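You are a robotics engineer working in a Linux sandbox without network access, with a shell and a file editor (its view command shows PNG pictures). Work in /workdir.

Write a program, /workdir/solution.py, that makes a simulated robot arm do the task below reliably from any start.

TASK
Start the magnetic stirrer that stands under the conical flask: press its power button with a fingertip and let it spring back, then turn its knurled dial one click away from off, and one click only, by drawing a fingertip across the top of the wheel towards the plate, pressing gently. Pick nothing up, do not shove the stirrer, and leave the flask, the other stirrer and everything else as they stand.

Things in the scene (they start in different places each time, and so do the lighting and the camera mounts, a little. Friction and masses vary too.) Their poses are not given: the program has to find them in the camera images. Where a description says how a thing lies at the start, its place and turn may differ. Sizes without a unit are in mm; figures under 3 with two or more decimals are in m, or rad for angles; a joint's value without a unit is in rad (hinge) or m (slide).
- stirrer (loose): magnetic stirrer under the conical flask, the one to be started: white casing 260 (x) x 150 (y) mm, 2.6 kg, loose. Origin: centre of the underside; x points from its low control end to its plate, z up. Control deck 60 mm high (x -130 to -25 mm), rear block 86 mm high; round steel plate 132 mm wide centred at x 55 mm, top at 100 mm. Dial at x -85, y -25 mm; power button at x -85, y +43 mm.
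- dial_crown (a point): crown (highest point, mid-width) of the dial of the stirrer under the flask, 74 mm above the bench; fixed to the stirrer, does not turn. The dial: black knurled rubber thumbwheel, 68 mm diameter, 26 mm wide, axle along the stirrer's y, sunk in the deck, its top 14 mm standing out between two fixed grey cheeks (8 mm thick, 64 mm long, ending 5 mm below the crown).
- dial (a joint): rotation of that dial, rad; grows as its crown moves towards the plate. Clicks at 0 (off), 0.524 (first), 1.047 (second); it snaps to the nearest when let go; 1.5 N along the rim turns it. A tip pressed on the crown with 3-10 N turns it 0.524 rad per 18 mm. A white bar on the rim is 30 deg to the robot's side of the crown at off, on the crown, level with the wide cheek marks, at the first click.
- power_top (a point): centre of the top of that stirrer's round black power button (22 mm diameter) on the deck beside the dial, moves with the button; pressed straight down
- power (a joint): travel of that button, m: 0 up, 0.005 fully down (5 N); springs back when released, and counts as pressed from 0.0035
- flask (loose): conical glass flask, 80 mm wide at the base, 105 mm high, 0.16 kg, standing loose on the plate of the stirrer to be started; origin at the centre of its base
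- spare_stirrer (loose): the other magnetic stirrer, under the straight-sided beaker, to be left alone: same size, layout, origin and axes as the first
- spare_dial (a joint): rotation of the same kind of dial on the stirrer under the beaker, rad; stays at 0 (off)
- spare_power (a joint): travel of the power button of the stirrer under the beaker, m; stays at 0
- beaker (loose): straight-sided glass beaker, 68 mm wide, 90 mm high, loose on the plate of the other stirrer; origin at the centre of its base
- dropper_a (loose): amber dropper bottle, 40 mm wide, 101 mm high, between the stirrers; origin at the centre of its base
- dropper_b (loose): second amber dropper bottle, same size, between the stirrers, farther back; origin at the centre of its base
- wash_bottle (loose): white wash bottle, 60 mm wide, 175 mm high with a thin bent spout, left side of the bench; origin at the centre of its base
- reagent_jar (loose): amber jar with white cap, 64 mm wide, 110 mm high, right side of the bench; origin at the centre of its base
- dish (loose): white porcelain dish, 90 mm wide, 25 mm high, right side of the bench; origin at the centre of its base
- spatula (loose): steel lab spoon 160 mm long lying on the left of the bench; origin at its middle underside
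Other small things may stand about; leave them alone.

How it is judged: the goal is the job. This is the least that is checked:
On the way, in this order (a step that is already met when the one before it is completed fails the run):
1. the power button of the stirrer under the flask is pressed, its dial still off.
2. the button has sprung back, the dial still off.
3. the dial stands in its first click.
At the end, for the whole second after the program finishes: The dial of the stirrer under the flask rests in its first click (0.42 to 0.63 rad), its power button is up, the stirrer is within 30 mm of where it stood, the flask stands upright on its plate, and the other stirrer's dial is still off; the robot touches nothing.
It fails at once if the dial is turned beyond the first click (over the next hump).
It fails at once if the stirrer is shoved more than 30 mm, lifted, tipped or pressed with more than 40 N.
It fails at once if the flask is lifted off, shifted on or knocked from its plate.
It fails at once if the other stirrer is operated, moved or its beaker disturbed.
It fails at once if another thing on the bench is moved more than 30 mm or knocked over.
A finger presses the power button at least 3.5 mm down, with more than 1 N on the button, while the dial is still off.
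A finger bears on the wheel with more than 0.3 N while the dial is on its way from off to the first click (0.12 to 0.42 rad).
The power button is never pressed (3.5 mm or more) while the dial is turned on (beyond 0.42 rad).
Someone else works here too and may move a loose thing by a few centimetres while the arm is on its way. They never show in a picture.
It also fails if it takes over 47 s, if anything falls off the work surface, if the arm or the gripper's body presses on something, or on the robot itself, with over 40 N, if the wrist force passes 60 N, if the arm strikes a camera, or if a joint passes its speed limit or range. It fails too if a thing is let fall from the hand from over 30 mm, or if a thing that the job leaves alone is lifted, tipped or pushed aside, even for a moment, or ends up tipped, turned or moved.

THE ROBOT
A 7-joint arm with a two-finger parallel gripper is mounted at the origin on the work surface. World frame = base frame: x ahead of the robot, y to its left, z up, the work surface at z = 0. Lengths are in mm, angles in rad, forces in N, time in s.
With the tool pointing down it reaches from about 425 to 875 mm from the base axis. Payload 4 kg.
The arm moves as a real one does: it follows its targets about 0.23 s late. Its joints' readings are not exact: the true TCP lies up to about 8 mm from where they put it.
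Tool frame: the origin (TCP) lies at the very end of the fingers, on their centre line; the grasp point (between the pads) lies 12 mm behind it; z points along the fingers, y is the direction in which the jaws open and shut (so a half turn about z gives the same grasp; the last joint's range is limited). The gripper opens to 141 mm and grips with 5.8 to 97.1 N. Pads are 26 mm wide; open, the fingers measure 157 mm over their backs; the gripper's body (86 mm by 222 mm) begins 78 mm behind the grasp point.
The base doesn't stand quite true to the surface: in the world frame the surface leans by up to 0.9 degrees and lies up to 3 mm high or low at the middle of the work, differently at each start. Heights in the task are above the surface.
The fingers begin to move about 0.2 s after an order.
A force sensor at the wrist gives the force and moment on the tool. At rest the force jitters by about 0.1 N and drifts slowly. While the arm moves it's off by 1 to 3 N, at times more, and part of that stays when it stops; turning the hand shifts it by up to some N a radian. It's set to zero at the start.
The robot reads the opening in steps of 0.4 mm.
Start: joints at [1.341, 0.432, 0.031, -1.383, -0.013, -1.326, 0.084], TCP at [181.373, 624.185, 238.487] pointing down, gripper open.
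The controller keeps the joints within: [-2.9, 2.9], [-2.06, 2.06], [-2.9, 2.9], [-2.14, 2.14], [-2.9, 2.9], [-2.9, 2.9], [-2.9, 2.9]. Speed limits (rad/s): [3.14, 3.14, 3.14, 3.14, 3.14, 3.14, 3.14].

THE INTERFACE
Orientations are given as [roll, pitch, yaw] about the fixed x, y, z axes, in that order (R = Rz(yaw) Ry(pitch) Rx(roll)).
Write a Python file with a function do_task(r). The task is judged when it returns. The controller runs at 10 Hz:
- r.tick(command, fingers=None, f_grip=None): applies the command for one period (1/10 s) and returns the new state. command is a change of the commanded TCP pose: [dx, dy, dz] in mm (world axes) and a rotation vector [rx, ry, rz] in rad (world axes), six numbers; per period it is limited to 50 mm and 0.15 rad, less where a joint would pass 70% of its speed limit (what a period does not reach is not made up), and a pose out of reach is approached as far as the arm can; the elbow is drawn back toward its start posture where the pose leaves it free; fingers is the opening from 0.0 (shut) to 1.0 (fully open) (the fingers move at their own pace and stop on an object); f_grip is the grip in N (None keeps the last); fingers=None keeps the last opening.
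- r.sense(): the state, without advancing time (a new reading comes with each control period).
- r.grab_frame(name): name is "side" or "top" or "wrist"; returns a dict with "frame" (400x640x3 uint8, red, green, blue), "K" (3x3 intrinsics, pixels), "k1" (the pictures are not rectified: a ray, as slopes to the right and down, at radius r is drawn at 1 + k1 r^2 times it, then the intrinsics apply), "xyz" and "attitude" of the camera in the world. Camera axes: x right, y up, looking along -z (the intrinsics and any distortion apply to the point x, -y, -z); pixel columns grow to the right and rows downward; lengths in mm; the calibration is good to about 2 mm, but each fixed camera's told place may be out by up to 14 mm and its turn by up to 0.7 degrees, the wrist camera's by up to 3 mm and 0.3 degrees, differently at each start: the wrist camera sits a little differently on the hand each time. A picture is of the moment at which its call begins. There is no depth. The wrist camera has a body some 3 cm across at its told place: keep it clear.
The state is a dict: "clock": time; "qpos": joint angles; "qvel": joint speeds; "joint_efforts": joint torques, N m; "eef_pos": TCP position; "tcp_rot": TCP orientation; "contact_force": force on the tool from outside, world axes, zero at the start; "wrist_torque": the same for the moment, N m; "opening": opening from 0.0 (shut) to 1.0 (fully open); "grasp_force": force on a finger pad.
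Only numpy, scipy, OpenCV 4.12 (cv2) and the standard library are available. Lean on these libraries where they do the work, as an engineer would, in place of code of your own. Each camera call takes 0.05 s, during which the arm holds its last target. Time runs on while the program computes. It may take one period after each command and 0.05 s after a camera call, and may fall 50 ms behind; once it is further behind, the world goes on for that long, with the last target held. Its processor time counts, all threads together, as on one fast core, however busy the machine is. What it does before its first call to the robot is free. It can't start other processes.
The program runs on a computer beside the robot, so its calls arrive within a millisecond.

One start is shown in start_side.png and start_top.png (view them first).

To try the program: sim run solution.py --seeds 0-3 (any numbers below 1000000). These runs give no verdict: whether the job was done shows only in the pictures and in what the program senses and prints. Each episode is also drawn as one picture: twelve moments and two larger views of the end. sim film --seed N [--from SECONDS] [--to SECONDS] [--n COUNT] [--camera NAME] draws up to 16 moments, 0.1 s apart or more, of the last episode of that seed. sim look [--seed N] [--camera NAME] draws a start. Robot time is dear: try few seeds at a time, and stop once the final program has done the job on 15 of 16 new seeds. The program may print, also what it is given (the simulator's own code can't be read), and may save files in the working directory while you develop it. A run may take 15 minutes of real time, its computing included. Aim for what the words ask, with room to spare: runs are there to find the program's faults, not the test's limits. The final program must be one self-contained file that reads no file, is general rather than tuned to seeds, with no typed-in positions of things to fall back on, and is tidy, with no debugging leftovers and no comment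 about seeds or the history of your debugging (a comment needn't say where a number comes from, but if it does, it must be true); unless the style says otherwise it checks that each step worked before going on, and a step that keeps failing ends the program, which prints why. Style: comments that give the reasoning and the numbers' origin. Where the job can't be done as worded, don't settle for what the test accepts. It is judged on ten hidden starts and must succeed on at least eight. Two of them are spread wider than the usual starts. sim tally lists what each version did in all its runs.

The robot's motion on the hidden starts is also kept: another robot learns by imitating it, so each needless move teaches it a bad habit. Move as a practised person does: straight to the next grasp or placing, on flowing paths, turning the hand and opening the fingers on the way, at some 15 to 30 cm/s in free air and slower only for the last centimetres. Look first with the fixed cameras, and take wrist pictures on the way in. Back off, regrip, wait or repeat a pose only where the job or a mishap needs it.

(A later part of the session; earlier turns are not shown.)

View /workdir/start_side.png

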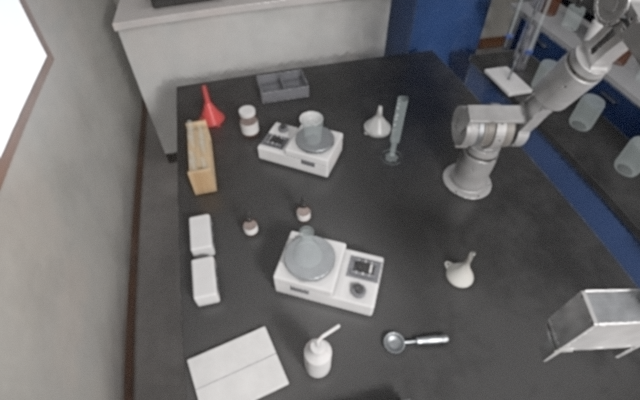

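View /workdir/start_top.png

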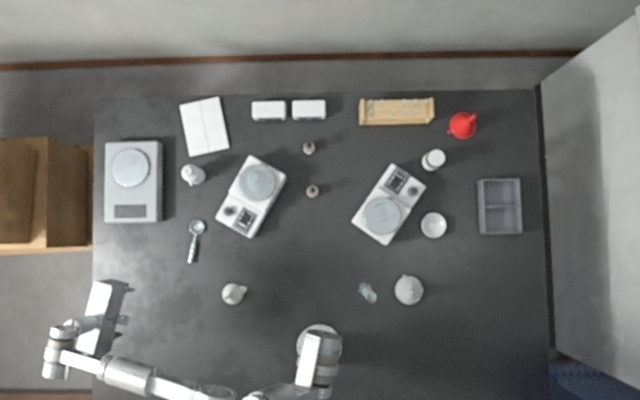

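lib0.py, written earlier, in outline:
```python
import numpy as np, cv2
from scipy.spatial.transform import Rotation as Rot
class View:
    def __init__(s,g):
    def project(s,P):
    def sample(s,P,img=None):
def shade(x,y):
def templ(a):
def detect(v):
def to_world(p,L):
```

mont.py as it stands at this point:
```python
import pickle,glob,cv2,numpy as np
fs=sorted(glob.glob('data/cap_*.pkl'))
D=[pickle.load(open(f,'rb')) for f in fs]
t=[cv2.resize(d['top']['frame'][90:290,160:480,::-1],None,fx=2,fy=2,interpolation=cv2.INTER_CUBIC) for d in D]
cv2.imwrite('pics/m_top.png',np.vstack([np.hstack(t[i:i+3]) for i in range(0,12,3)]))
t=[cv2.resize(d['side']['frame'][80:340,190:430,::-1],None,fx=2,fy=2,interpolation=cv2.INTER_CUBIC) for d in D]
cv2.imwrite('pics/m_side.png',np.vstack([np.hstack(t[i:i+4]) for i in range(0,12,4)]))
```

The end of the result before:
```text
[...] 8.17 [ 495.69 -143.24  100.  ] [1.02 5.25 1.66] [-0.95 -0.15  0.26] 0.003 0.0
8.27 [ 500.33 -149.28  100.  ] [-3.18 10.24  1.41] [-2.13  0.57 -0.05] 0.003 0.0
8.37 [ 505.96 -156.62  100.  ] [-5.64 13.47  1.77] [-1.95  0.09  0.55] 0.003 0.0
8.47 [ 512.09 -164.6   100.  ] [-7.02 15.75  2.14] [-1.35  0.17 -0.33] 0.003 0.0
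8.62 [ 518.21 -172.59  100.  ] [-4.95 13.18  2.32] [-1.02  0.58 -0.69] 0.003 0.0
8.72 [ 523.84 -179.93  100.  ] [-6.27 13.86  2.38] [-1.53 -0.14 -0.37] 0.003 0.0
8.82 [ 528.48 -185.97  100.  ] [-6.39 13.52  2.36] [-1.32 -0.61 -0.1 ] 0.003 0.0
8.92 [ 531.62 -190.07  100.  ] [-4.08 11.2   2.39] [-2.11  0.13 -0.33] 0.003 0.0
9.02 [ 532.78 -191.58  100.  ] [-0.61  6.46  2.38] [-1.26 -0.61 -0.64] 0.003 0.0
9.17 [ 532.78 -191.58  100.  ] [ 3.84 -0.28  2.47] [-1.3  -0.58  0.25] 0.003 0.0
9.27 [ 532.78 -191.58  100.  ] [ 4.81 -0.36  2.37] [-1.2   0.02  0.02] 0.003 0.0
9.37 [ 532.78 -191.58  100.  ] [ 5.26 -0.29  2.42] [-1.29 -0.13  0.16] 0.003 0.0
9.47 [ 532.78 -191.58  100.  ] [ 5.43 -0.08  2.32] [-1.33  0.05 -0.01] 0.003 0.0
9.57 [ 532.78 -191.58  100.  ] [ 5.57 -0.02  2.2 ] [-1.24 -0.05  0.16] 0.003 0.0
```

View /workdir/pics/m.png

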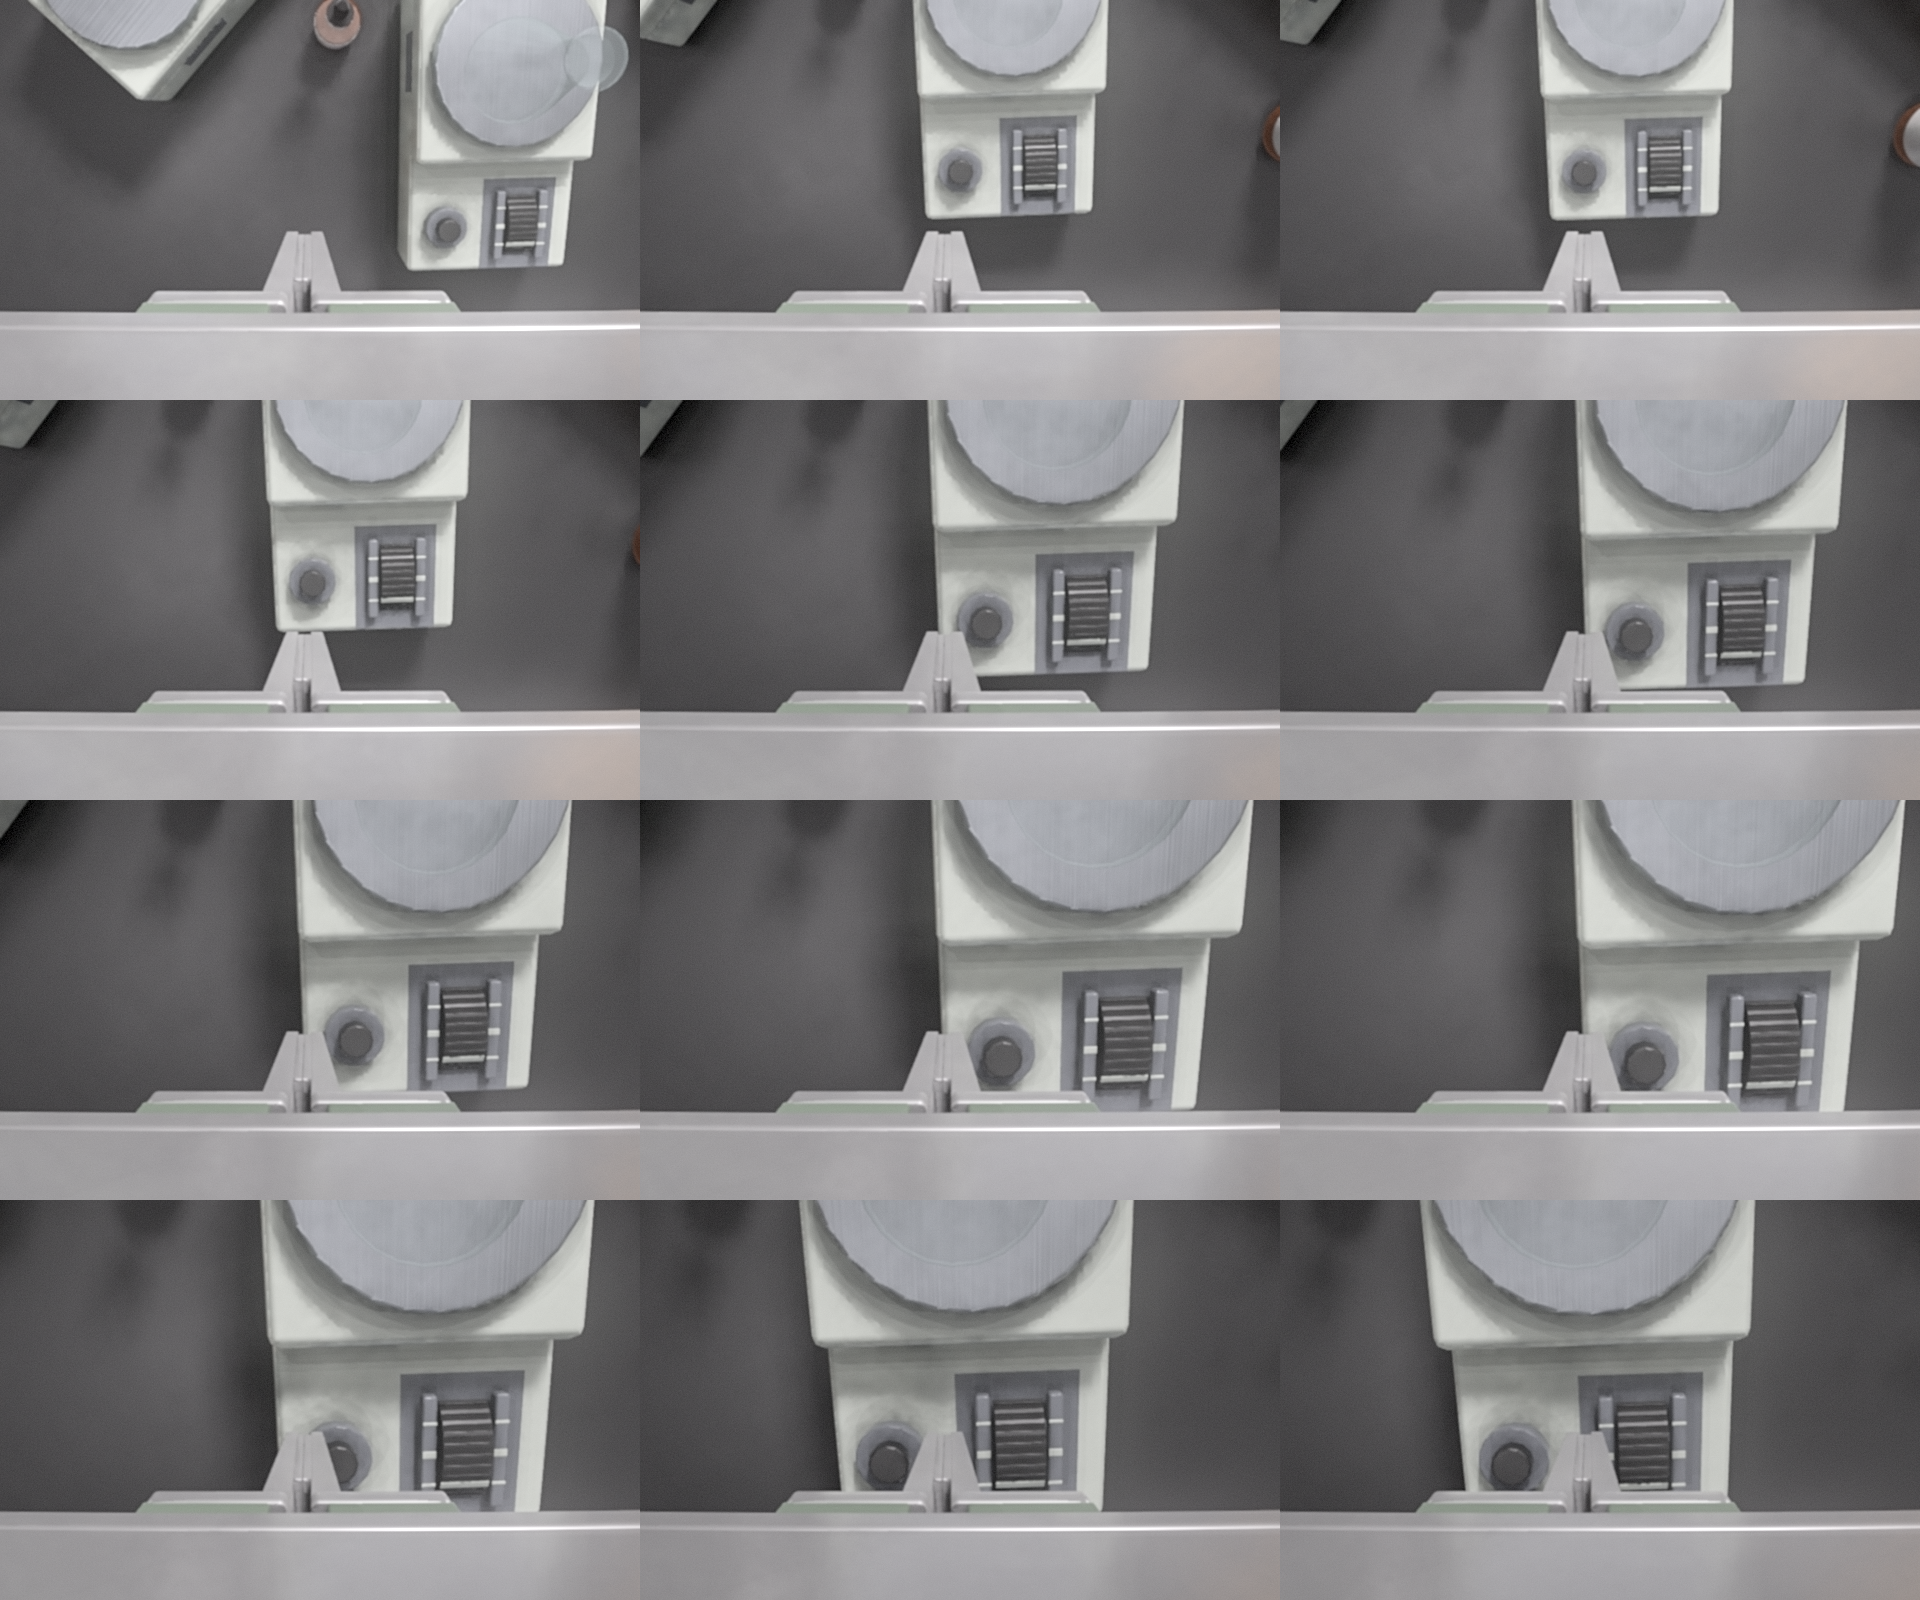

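```bash
cd /workdir; python3 - <<'E'
import pickle,glob,cv2,numpy as np
d=pickle.load(open(sorted(glob.glob('/workdir/data/ex1_*'))[-1],'rb'))
f=[g['frame'][...,::-1] for g,s in d['f']][-12:]
a=cv2.resize(f[6][110:310,260:580],None,fx=5,fy=5,interpolation=cv2.INTER_CUBIC)
b=cv2.resize(f[10][120:320,160:480],None,fx=5,fy=5,interpolation=cv2.INTER_CUBIC)
cv2.imwrite('pics/m.png',np.vstack([a,b]))
E
```

View /workdir/pics/m.png

View /workdir/pics/film_13_1.png

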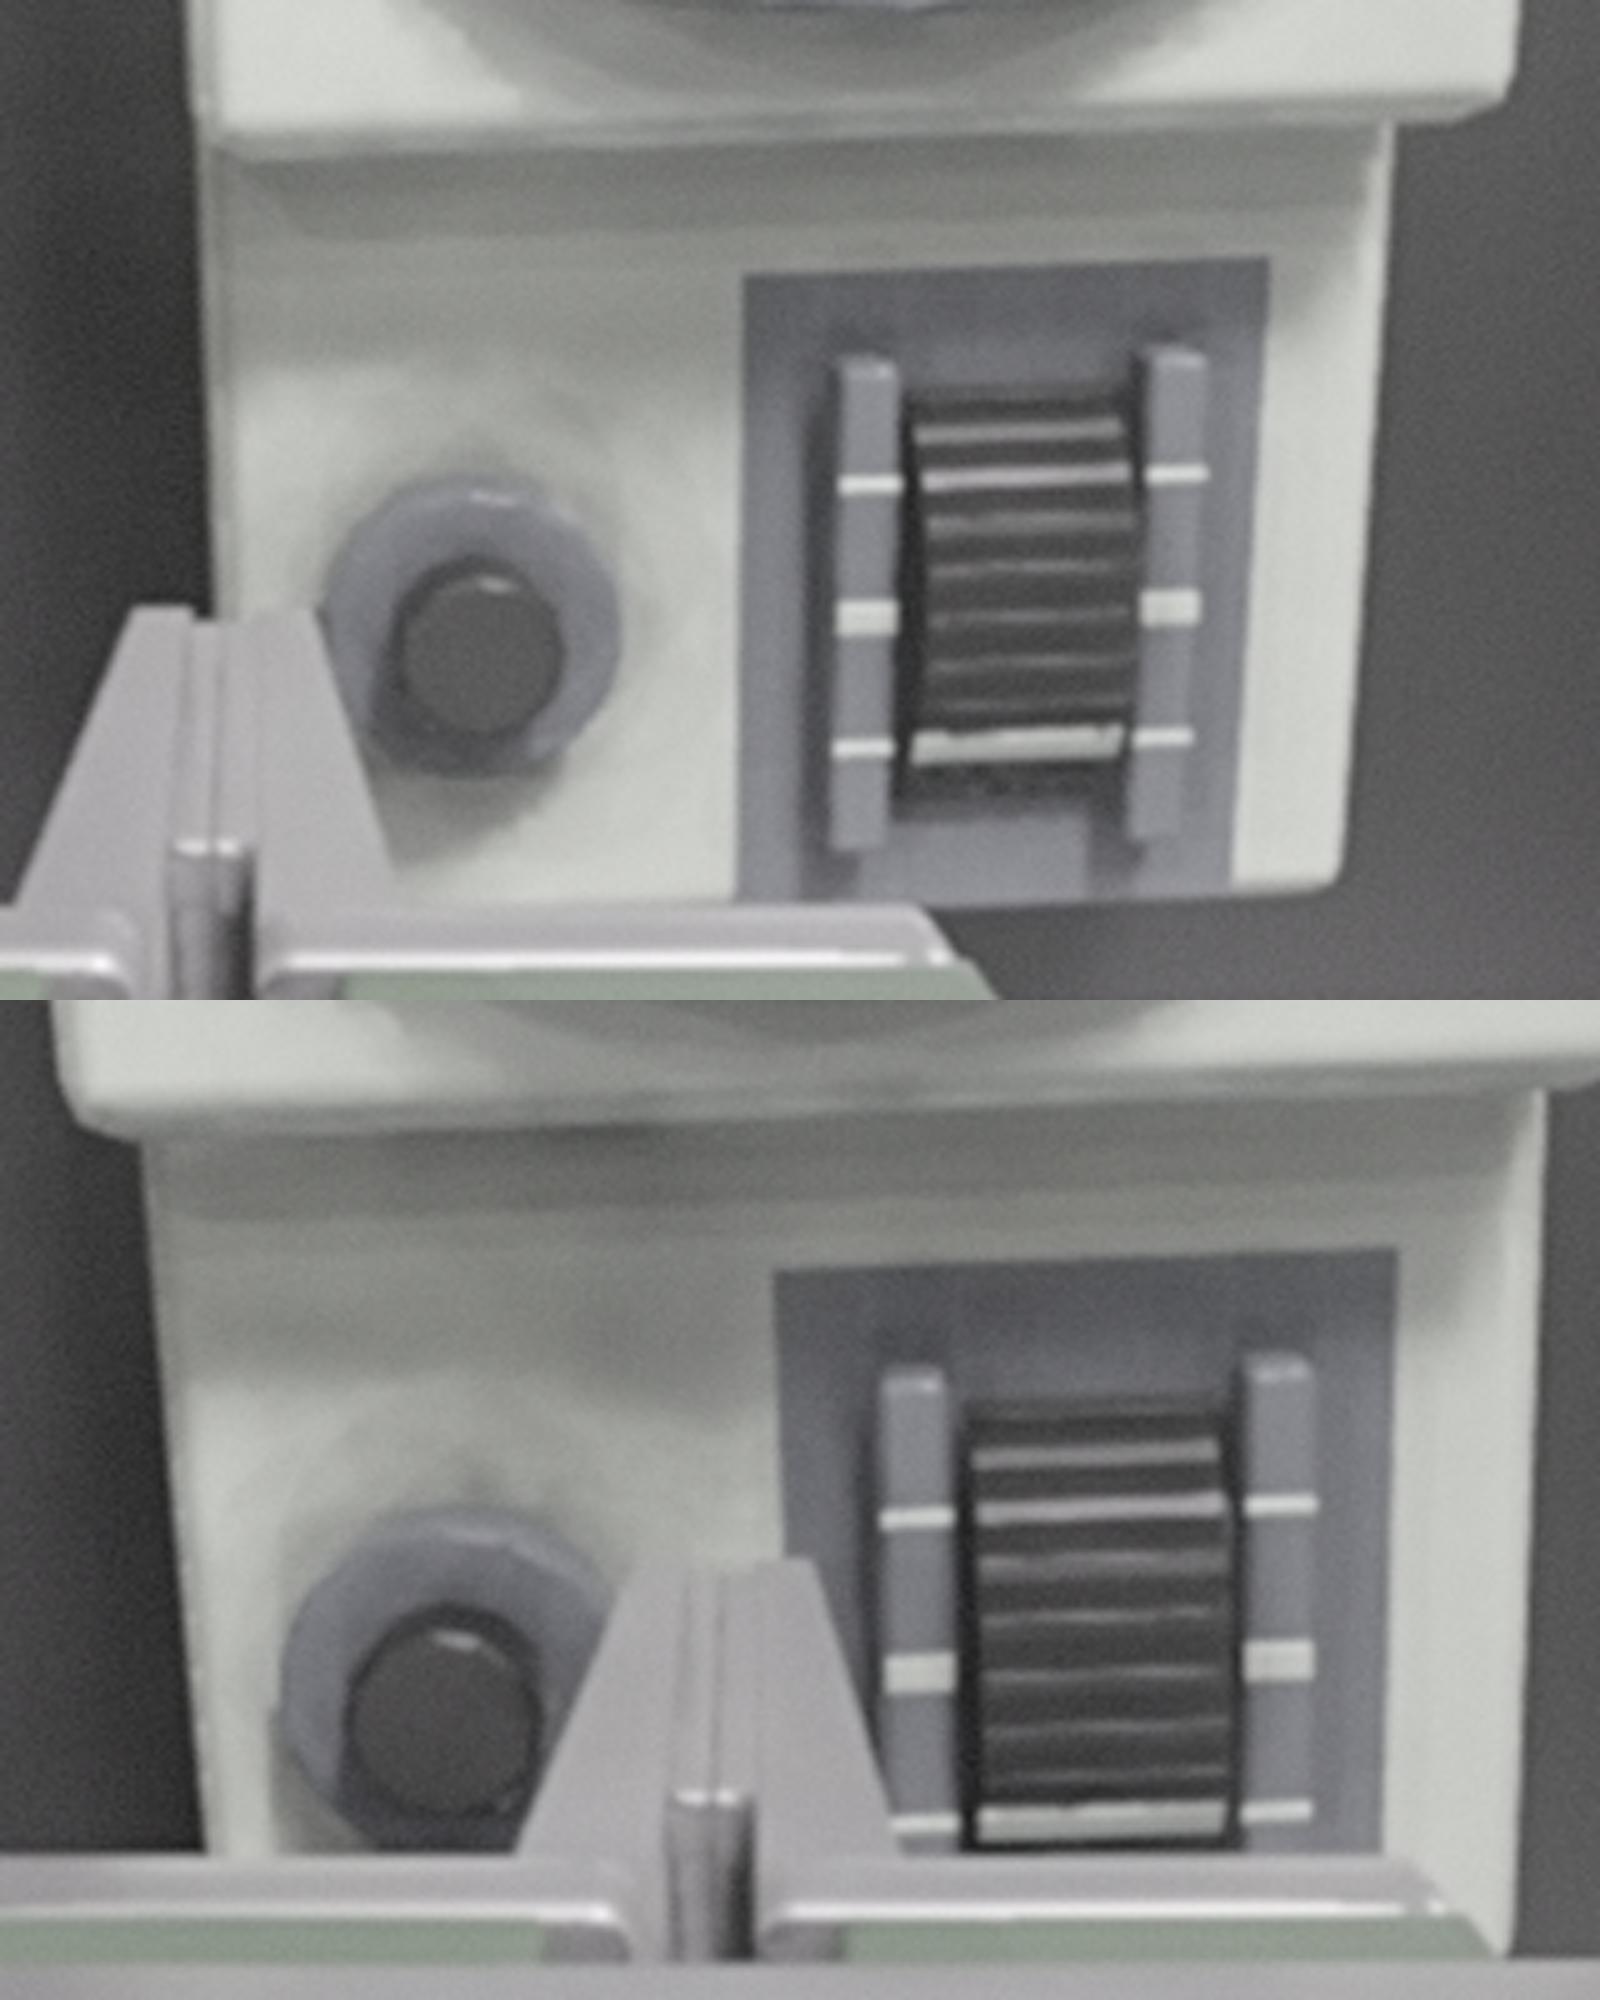

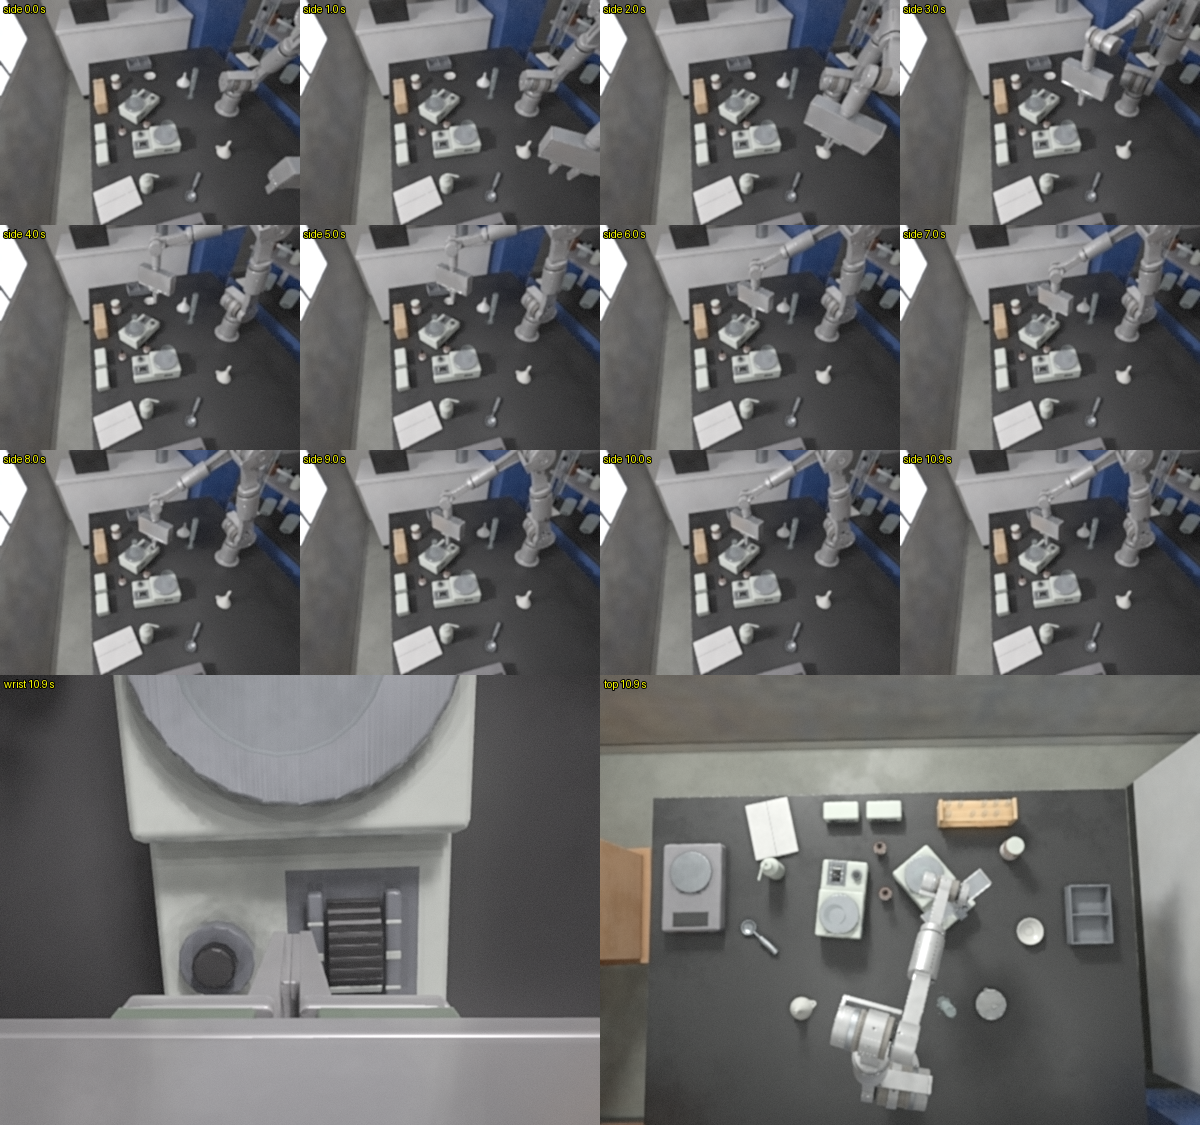

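```bash
cd /workdir; cat > ba.py <<'E'
from lib0 import *
import pickle,glob
from scipy.optimize import least_squares
np.set_printoptions(precision=2,suppress=True,linewidth=200)
d=pickle.load(open(sorted(glob.glob('/workdir/data/ex1_*'))[-1],'rb'))
F=[View(g) for g,s in d['f']][-12:]; St=[s for g,s in d['f']][-12:]
def z(u,v,o): return np.array([o[0]+(u+.5)/5-.5,o[1]+(v+.5)/5-.5])
o=(260,110)
obs=[z(867,617,o),z(1171,607,o),z(870,484,o),z(1177,473,o),z(863,747,o),z(1163,737,o),z(743,274,o),z(1270,257,o),z(481,654,o),z(736,902,o),z(1232,886,o)]
o=(160,120-200)
obs2=[z(919,1672,o),z(1278,1660,o),z(917,1518,o),z(1282,1503,o),z(920,1823,o),z(1277,1811,o),z(774,1271,o),z(1399,1247,o),z(446,1723,o)]
def model(m):
    a,b,w,l,zb=m
    return np.array([[-85,-25+a,69],[-85,-25-a,69],[-85+b,-25+a,69],[-85+b,-25-a,69],[-85-b,-25+a,69],[-85-b,-25-a,69],[-85+l,-25+w,60.3],[-85+l,-25-w,60.3],[-85,43,zb],[-130,-25+w,60],[-130,-25-w,60]])
def res(x):
    M=model(x[8:]); return np.r_[(F[6].project(to_world(x[:3],M)+[0,0,x[3]])-obs).ravel(),(F[10].project(to_world(x[4:7],M[:9])+[0,0,x[7]])-obs2).ravel()]
s=least_squares(res,[600,-140,.65,0,600,-140,.65,0,19,17,34,45,70]); print(s.x,s.fun)
p=s.x[:4]
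out=[]
for i,zz in((6,60),(6,69),(4,60),(4,100)):
    x,y=np.meshgrid(np.arange(20,-140,-.2),np.arange(90,-90,-.2),indexing='ij')
    im=F[i].sample(to_world(p,np.dstack([x,y,np.full(x.shape,zz+p[3])])),F[i].rgb)[...,::-1].copy()
    for k in range(0,900,50): im[:,k:k+1:1][::4]=(0,0,255)
    for k in range(0,800,50): im[k,::4]=(0,0,255)
    out.append(im)
cv2.imwrite('pics/m.png',np.vstack([np.hstack(out[:2]),np.hstack(out[2:])]))
# fingertip front edge
for i in (3,):
    R=Rot.from_euler('xyz',St[i]['tcp_rot']).as_matrix()
    print(F[i].project(St[i]['eef_pos']+np.array([[13,8,0],[13,-8,0],[13,0,0],[0,0,0]])@R.T), z(135,606,(260,110)),z(315,608,(260,110)))
E
python3 ba.py
```

View /workdir/pics/m.png

```text
[ 598.81 -148.95    0.69    0.07  598.37 -147.63    0.68    3.58   19.31   17.29   33.51   42.54   79.25] [-0.1  -0.66 -0.48 -1.04 -0.07 -0.62 -0.24 -0.76  0.06 -0.81 -0.32 -1.23  0.06  0.19 -0.25 -0.22  2.15 -0.23 -0.05  3.33 -0.92  2.42 -0.23  0.14  0.28 -0.02 -0.44 -0.33  0.07  0.09  0.15  0.19 -0.13
  0.03 -0.66 -0.22  0.25  0.26  0.69 -0.13]
[[325.33 229.59]
 [290.3  229.57]
 [307.81 229.58]
 [307.85 256.54]] [286.6 230.8] [322.6 231.2]
```

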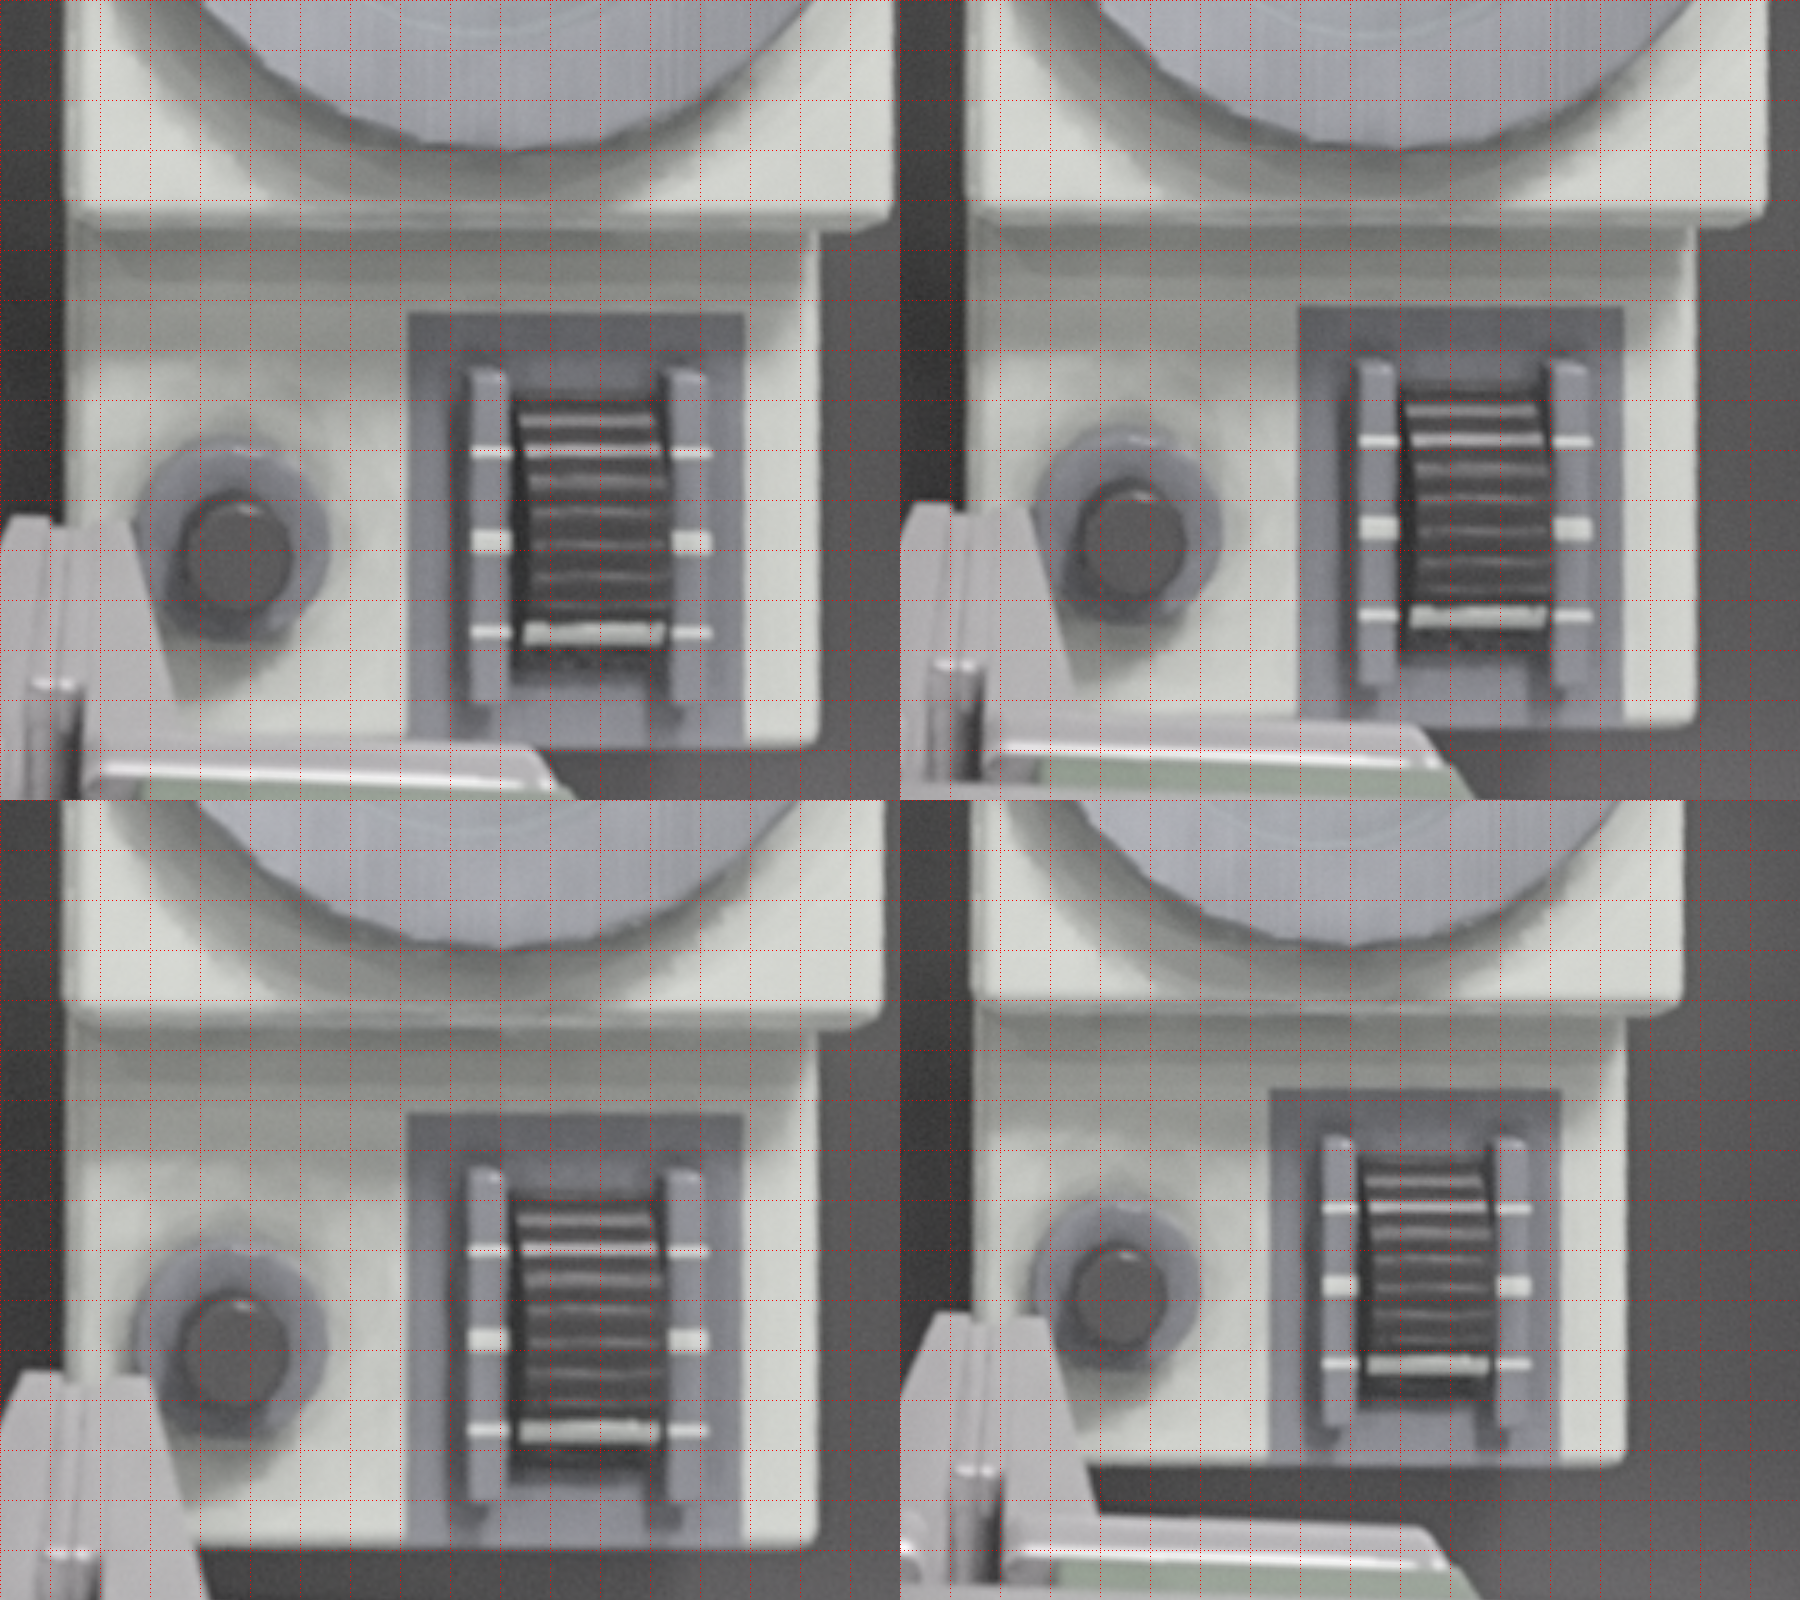

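```bash
cd /workdir; cat > per.py <<'E'
import cv2
import numpy as np
from scipy.optimize import least_squares
from scipy.spatial.transform import Rotation

cv2.setNumThreads(1)

BUTTON = np.array([-85.0, 43.0])
CROWN = np.array([-85.0, -25.0, 74.0])
PLATE = np.array([55.0, 0.0, 100.0])
DECK_Z, BLOCK_Z = 60.0, 86.0
HAND_OUTLINE = np.array([[0, 296], [125, 296], [135, 278], [255, 278], [278, 218], [338, 218],
                         [361, 278], [470, 278], [480, 296], [640, 296], [640, 400], [0, 400]])

class View:
    def __init__(self, shot, on_hand=False):
        self.grey = cv2.cvtColor(shot["frame"], cv2.COLOR_RGB2GRAY).astype(np.float32)
        self.log = np.log(cv2.GaussianBlur(self.grey, (0, 0), 0.6) + 10.0)
        self.clear = np.ones(self.grey.shape, np.float32)
        if on_hand:
            cv2.fillPoly(self.clear, [HAND_OUTLINE], 0.0)
        self.K, self.k1 = np.asarray(shot["K"], float), shot["k1"]
        self.origin = np.asarray(shot["xyz"], float)
        self.axes = Rotation.from_euler("xyz", shot["attitude"]).as_matrix() * [1, -1, -1]

    def pixels(self, points):
        ray = (points - self.origin) @ self.axes
        slope = ray[..., :2] / np.maximum(ray[..., 2:], 1.0)
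        r2 = np.minimum((slope ** 2).sum(-1, keepdims=True), 2.0)
        return (slope * (1 + self.k1 * r2) * np.diag(self.K)[:2] + self.K[:2, 2]).astype(np.float32)

    def sample(self, points):
        uv = self.pixels(points)
        return (cv2.remap(self.log, uv, None, cv2.INTER_LINEAR, borderMode=cv2.BORDER_REPLICATE),
                cv2.remap(self.clear, uv, None, cv2.INTER_LINEAR) > 0.99)

def turn(yaw):
    return Rotation.from_euler("z", yaw).as_matrix()

def to_world(pose, local):
    return np.asarray(local) @ turn(pose[3]).T + pose[:3]

def to_local(pose, world):
    return (world - pose[:3]) @ turn(pose[3])

def line(a, b, z, normal, step):
    n = int(np.hypot(*np.subtract(b, a)) / step) + 1
    return np.c_[np.linspace(a, b, n), np.full(n, z), np.tile([*normal, 0.0], (n, 1))]

def ring(centre, radius, z, n):
    a = np.linspace(0, 2 * np.pi, n, endpoint=False)
    out = np.c_[np.cos(a), np.sin(a), np.zeros(n)]
    return np.c_[[*centre[:2], z] + radius * out, out]

MARKINGS = np.vstack([line((-124, 9), (-45, 9), DECK_Z, (0, 1), 4),
                      line((-124, -59), (-45, -59), DECK_Z, (0, -1), 4),
                      line((-41, -55), (-41, 5), DECK_Z, (1, 0), 2.5),
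                      ring(BUTTON, 19, DECK_Z + 2, 24)])
PLATE_RIM = ring(PLATE, 66, PLATE[2], 48)
OUTLINE = np.vstack([line((-130, 13), (-130, 69), DECK_Z, (1, 0), 4),
                     line((130, -69), (130, 69), BLOCK_Z, (-1, 0), 8)]
                    + [line((x0, 75 * s), (x1, 75 * s), z, (0, -s), 7) for s in (1, -1)
                       for x0, x1, z in ((-124, -45, DECK_Z), (-18, 124, BLOCK_Z))])
EDGES = np.vstack([MARKINGS, PLATE_RIM, OUTLINE])
LEVELS = (DECK_Z, BLOCK_Z, PLATE[2])
CELL = 4.0
HALF = 39

def template(yaw):
    img = np.zeros((2 * HALF + 1, 2 * HALF + 1, len(LEVELS)), np.float32)
    level = np.abs(EDGES[:, 2:3] - LEVELS).argmin(1)
    for side in (1, -1):
        cells = np.rint((EDGES[:, :3] + side * CELL * EDGES[:, 3:]) @ turn(yaw).T / CELL).astype(int) + HALF
        np.add.at(img, (cells[:, 0], cells[:, 1], level), side)
    return cv2.GaussianBlur(img, (0, 0), 0.6) / (2 * len(EDGES))

def search(view, centre, reach, yaws, count=1):
    xs, ys = (c + CELL * np.arange(-n, n + 1) for c, n in zip(centre, HALF + np.ceil(np.divide(reach, CELL))))
    gx, gy = np.meshgrid(xs, ys, indexing="ij")
    layers = []
    for z in LEVELS:
        img, seen = view.sample(np.dstack([gx, gy, np.full_like(gx, z)]))
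        layers.append(np.tanh((img - cv2.GaussianBlur(img, (0, 0), 2.0)) / 0.08) * seen)
    layers = np.dstack(layers)
    scores = np.array([cv2.matchTemplate(layers, template(yaw), cv2.TM_CCORR) for yaw in yaws])
    poses = []
    for _ in range(count):
        k, i, j = np.unravel_index(scores.argmax(), scores.shape)
        poses.append(np.array([xs[i + HALF], ys[j + HALF], 0.0, yaws[k]]))
        n = int(140 / CELL)
        scores[:, max(i - n, 0):i + n, max(j - n, 0):j + n] = -1
    return poses

def visible_edges(view, pose):
    outline = OUTLINE.copy()
    facing = ((to_local(pose, view.origin) - outline[:, :3]) * outline[:, 3:]).sum(1) < 0
    outline[:, 2] = np.where(facing, 5.0, outline[:, 2] - 2.0)
    return np.vstack([MARKINGS, PLATE_RIM, outline])

def fit(view, pose, dbg=None):
    pixel = np.linalg.norm(pose[:3] + [0, 0, DECK_Z] - view.origin) / view.K[0, 0]
    for reach in (8.0, 4.0, 3.0):
        edges = visible_edges(view, pose)
        reach = max(reach, 2.5*pixel)
        steps = np.linspace(-reach, reach, 33)
        values, seen = view.sample(to_world(pose, edges[:, None, :3] + steps[:, None] * edges[:, None, 3:]))
        seen = seen.all(1)
        rise = cv2.GaussianBlur(np.gradient(np.exp(values), steps, axis=1), (9, 1), 1.5) / np.exp(values).mean(1,keepdims=True)
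        best = rise.argmax(1)
        found = seen & (rise.max(1) * pixel > 0.04) & (best > 0) & (best < len(steps) - 1)
        if found.sum() < 30:
            return pose, 0.0
        e = edges[found]
        rays = to_world(pose, e[:, :3] + steps[best[found], None] * e[:, 3:]) - view.origin
        def misses(p):
            hits = view.origin + rays * ((e[:, 2] + p[2] - view.origin[2]) / rays[:, 2])[:, None]
            return np.r_[((to_local(p, hits) - e[:, :3]) * e[:, 3:]).sum(1) / pixel, p[2] / 5.0]
        result = least_squares(misses, pose, loss="cauchy", x_scale=[1, 1, 3, 0.01], max_nfev=8, xtol=1e-4)
        pose = result.x
    if dbg is not None: dbg.update(found=found,seen=seen,res=result.fun[:-1]*pixel,edges=edges)
    return pose, (np.abs(result.fun[:-1]) *pixel < max(1.5,pixel)).sum() / max(seen.sum(), 80)
E
cat > t1.py <<'E'
from per import *
import pickle,glob,time
np.set_printoptions(precision=2,suppress=True,linewidth=200)
for f in sorted(glob.glob('data/cap_*')):
    d=pickle.load(open(f,'rb')); t=time.process_time(); top=View(d['top']); side=View(d['side'])
    c=[fit(top,p) for p in search(top,(600,0),(300,520),np.radians(np.arange(-180,180,7.5)),3)]
    t1=time.process_time()
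    s=[fit(side,search(side,p[:2],(60,60),p[3]+np.array([-.04,0,.04]))[0]) for p,q in c[:2]]
    print(*[f"{p} {q:.2f}" for p,q in c],'|',*[f"{p-a[0]} {q:.2f}" for (p,q),a in zip(s,c)],round(t1-t,2),round(time.process_time()-t1,2))
d=pickle.load(open(sorted(glob.glob('/workdir/data/ex1_*'))[-1],'rb'))
p0=np.array([585,-120,0,.65])
for g,s in d['f']:
    t=time.process_time(); v=View(g,True); a=search(v,p0[:2],(80,80),p0[3]+np.arange(-.3,.31,.075))[0]; t1=time.process_time(); D={}; p,q=fit(v,a,D)
    print(s['eef_pos'],a,p,round(q,2),to_world(p,[-85,43,74]),round(t1-t,3),round(time.process_time()-t1,3))
    if D:
        r=np.full(len(D['found']),np.nan); r[D['found']]=D['res']
        ix=np.cumsum([0,20,20,25,24,48,15,18,12,21,12,21]); print('       ',np.array([np.median(x[~np.isnan(x)]) if (~np.isnan(x)).any() else np.nan for x in (r[a:b] for a,b in zip(ix,ix[1:]))]),ix[-1],len(r))
E
python3 t1.py
```

```text
[ 585.33 -123.49    1.32    0.68] 0.83 [559.3  192.79   0.7    3.03] 0.81 [774.24 420.85  -2.73  -2.88] 0.19 | [  7.59 -31.99  -7.76   0.01] 0.77 [  7.94 -33.38 -10.83   0.02] 0.82 2.53 0.13
[621.04 176.78   9.32  -0.01] 0.79 [ 614.68 -112.22   28.45   -0.8 ] 0.85 [847.16 -42.47   2.26  -1.62] 0.29 | [  2.1    3.9  -18.17   0.01] 0.84 [  5.99  -2.24 -46.76   0.01] 0.74 1.97 0.15
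[ 494.38 -187.95   21.53   -1.84] 0.81 [486.18 144.96  17.92  -0.64] 0.77 [ 837.04  439.63 -120.13   -2.93] 0.28 | [ -9.74  -5.51 -31.31   0.01] 0.76 [-14.92  -4.41 -24.93   0.02] 0.76 1.97 0.14
[495.41 256.3    1.68  -1.47] 0.81 [ 538.04 -295.34   19.36    0.08] 0.87 [817.91 416.73 -97.66  -2.92] 0.30 | [ 1.77 13.54 -3.77 -0.01] 0.77 [ -0.62   0.07 -23.63  -0.03] 0.67 1.94 0.14
[ 542.37 -140.02   11.75   -3.04] 0.83 [542.96 169.49   1.14  -0.45] 0.77 [836.   404.     0.     0.13] 0.00 | [ 11.33 -17.9  -27.54   0.03] 0.67 [ 7.44 -8.84 -9.17  0.03] 0.80 1.96 0.14
[ 596.77 -160.07    1.63    0.08] 0.86 [565.39 319.42   9.7   -0.79] 0.83 [859.34  86.29  35.14   1.59] 0.26 | [  5.73  -4.74 -10.59   0.01] 0.72 [ -2.37   0.32 -12.07   0.02] 0.78 2.0 0.14
[ 529.35 -150.87   17.23   -0.53] 0.83 [557.05 172.01  20.45  -2.03] 0.82 [ 890.39  453.26 -129.18   -2.91] 0.32 | [ -0.14  -3.81 -26.39   0.01] 0.72 [  1.36   6.5  -20.94   0.  ] 0.82 1.99 0.15
[513.09 261.29   0.23  -0.24] 0.69 [ 592.46 -312.6    19.67    0.92] 0.82 [782.51 390.96  -1.74  -2.88] 0.19 | [ 5.04 13.04 -2.35 -0.02] 0.76 [ -0.02   3.48 -25.77  -0.01] 0.69 2.0 0.14
[611.56 152.85  20.07   0.18] 0.77 [ 586.18 -204.86   25.77    0.31] 0.83 [812.31 412.91 -74.89  -2.91] 0.25 | [ -9.35 -13.25 -28.02   0.01] 0.77 [ -6.55 -16.18 -24.54   0.01] 0.75 2.09 0.17
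[ 630.57 -141.93   10.92    0.35] 0.84 [561.24 107.65  10.16   1.85] 0.69 [847.34 -44.14  -1.74  -1.61] 0.34 | [ -9.54  -3.43 -36.54   0.02] 0.72 [-15.75  -2.83 -37.31   0.02] 0.84 1.99 0.13
[ 480.18 -271.88   16.31    1.74] 0.90 [624.54 172.7    2.69  -0.47] 0.76 [848.21 415.34  -0.53  -2.91] 0.13 | [ -1.74 -10.23 -34.64   0.02] 0.72 [-1.55  4.9  -8.81  0.03] 0.81 1.91 0.13
[550.09 150.59   0.75  -0.55] 0.72 [ 434.41 -246.19   17.21    2.83] 0.82 [792.67 426.08 -95.9   -2.9 ] 0.28 | [31.19 -8.24 -3.66 -0.  ] 0.82 [ 32.78 -12.1  -18.7    0.01] 0.73 1.91 0.13
[339.49 456.11 301.02] [545.   -84.     0.     0.95] [545.   -84.     0.     0.95] 0.0 [ 460.58 -128.13   74.  ] 0.143 0.002
[374.92 326.06 291.62] [505.   -60.     0.     0.95] [505.   -60.     0.     0.95] 0.0 [ 420.58 -104.13   74.  ] 0.159 0.002
[422.31 138.46 277.49] [ 581.   -108.      0.      0.65] [ 577.55 -101.13    6.27    0.67] 0.27 [ 484.18 -119.99   80.27] 0.145 0.021
        [ 0.54   nan -0.12 -0.34  0.29   nan   nan   nan   nan   nan   nan] 236 236
[462.53 -45.42 263.13] [ 597.   -148.      0.      0.73] [ 598.13 -150.76   -0.9     0.68] 0.78 [ 505.09 -171.2    73.1 ] 0.139 0.018
        [-0.95 -0.18 -0.28  1.31  0.3   1.38   nan -0.28 -0.24 -0.1   0.02] 236 236
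[ 488.31 -167.51  254.95] [ 593.   -148.      0.      0.73] [ 596.46 -148.87    2.16    0.69] 0.81 [ 503.46 -169.49   76.16] 0.142 0.015
        [-1.36 -0.23 -0.01  0.24  1.73  1.68   nan -0.45  0.15 -0.13 -0.18] 236 236
[ 497.62 -178.91  251.33] [ 593.   -148.      0.      0.73] [ 596.45 -149.      2.49    0.68] 0.85 [ 503.42 -169.47   76.49] 0.14 0.015
        [-1.36 -0.38  0.16  0.16  0.74   nan   nan -0.31  0.22 -0.16 -0.11] 236 236
[ 497.28 -170.29  231.8 ] [ 593.   -148.      0.      0.73] [ 596.55 -148.87    2.37    0.69] 0.84 [ 503.55 -169.52   76.37] 0.139 0.016
        [-1.32 -0.21  0.01  0.38  0.12  1.74   nan -0.35  0.25 -0.08 -0.03] 236 236
[ 496.65 -143.63  166.82] [ 593.   -148.      0.      0.73] [ 596.75 -148.88    1.51    0.69] 0.84 [ 503.87 -170.03   75.51] 0.144 0.018
        [-0.93 -0.19  0.    0.35 -0.6    nan   nan -0.95  0.01  0.18 -0.24] 236 236
[ 496.77 -137.32  151.31] [ 593.   -152.      0.      0.73] [ 596.91 -148.94    1.64    0.69] 0.85 [ 504.04 -170.15   75.64] 0.147 0.017
        [-0.85 -0.21 -0.02  0.76 -0.36   nan   nan -1.08 -0.13  0.21 -0.18] 236 236
[ 497.2  -137.96  143.68] [ 593.   -152.      0.      0.73] [ 596.89 -148.85    1.81    0.69] 0.85 [ 504.04 -170.12   75.81] 0.145 0.019
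        [-0.78 -0.16 -0.02  0.22 -0.27   nan   nan -1.   -0.17  0.25 -0.29] 236 236
[ 496.69 -138.17  109.66] [ 597.   -148.      0.      0.73] [ 597.13 -148.49    2.49    0.69] 0.84 [ 504.26 -169.68   76.49] 0.143 0.018
        [-0.89 -0.04  0.    0.42 -0.92   nan   nan -0.8  -0.01  0.22 -0.19] 236 236
[ 496.8  -137.38  102.11] [ 597.   -148.      0.      0.73] [ 597.12 -148.46    2.61    0.69] 0.85 [ 504.26 -169.7    76.61] 0.144 0.017
        [-0.8  -0.16 -0.02  0.8   0.31   nan   nan -0.87 -0.14  0.18 -0.18] 236 236
[ 505.07 -148.86  102.14] [ 593.   -148.      0.      0.73] [ 597.02 -148.59    2.17    0.69] 0.83 [ 504.16 -169.85   76.17] 0.142 0.02
        [-0.76 -0.    0.01 -0.17  0.26   nan   nan -0.72 -0.15  0.29 -0.19] 236 236
[ 532.17 -185.12  102.38] [ 593.   -148.      0.      0.73] [ 596.87 -148.4     2.14    0.69] 0.82 [ 503.86 -168.97   76.14] 0.141 0.018
        [-0.94 -0.01 -0.02  1.4   0.12   nan   nan -0.3   0.13 -0.17  0.29] 236 236
[ 538.36 -191.6   102.2 ] [ 593.   -148.      0.      0.73] [ 596.87 -148.45    1.96    0.69] 0.84 [ 503.84 -168.93   75.96] 0.143 0.016
        [-0.76 -0.01  0.01  0.94  0.21   nan   nan -0.33  0.19 -0.18  0.05] 236 236
```

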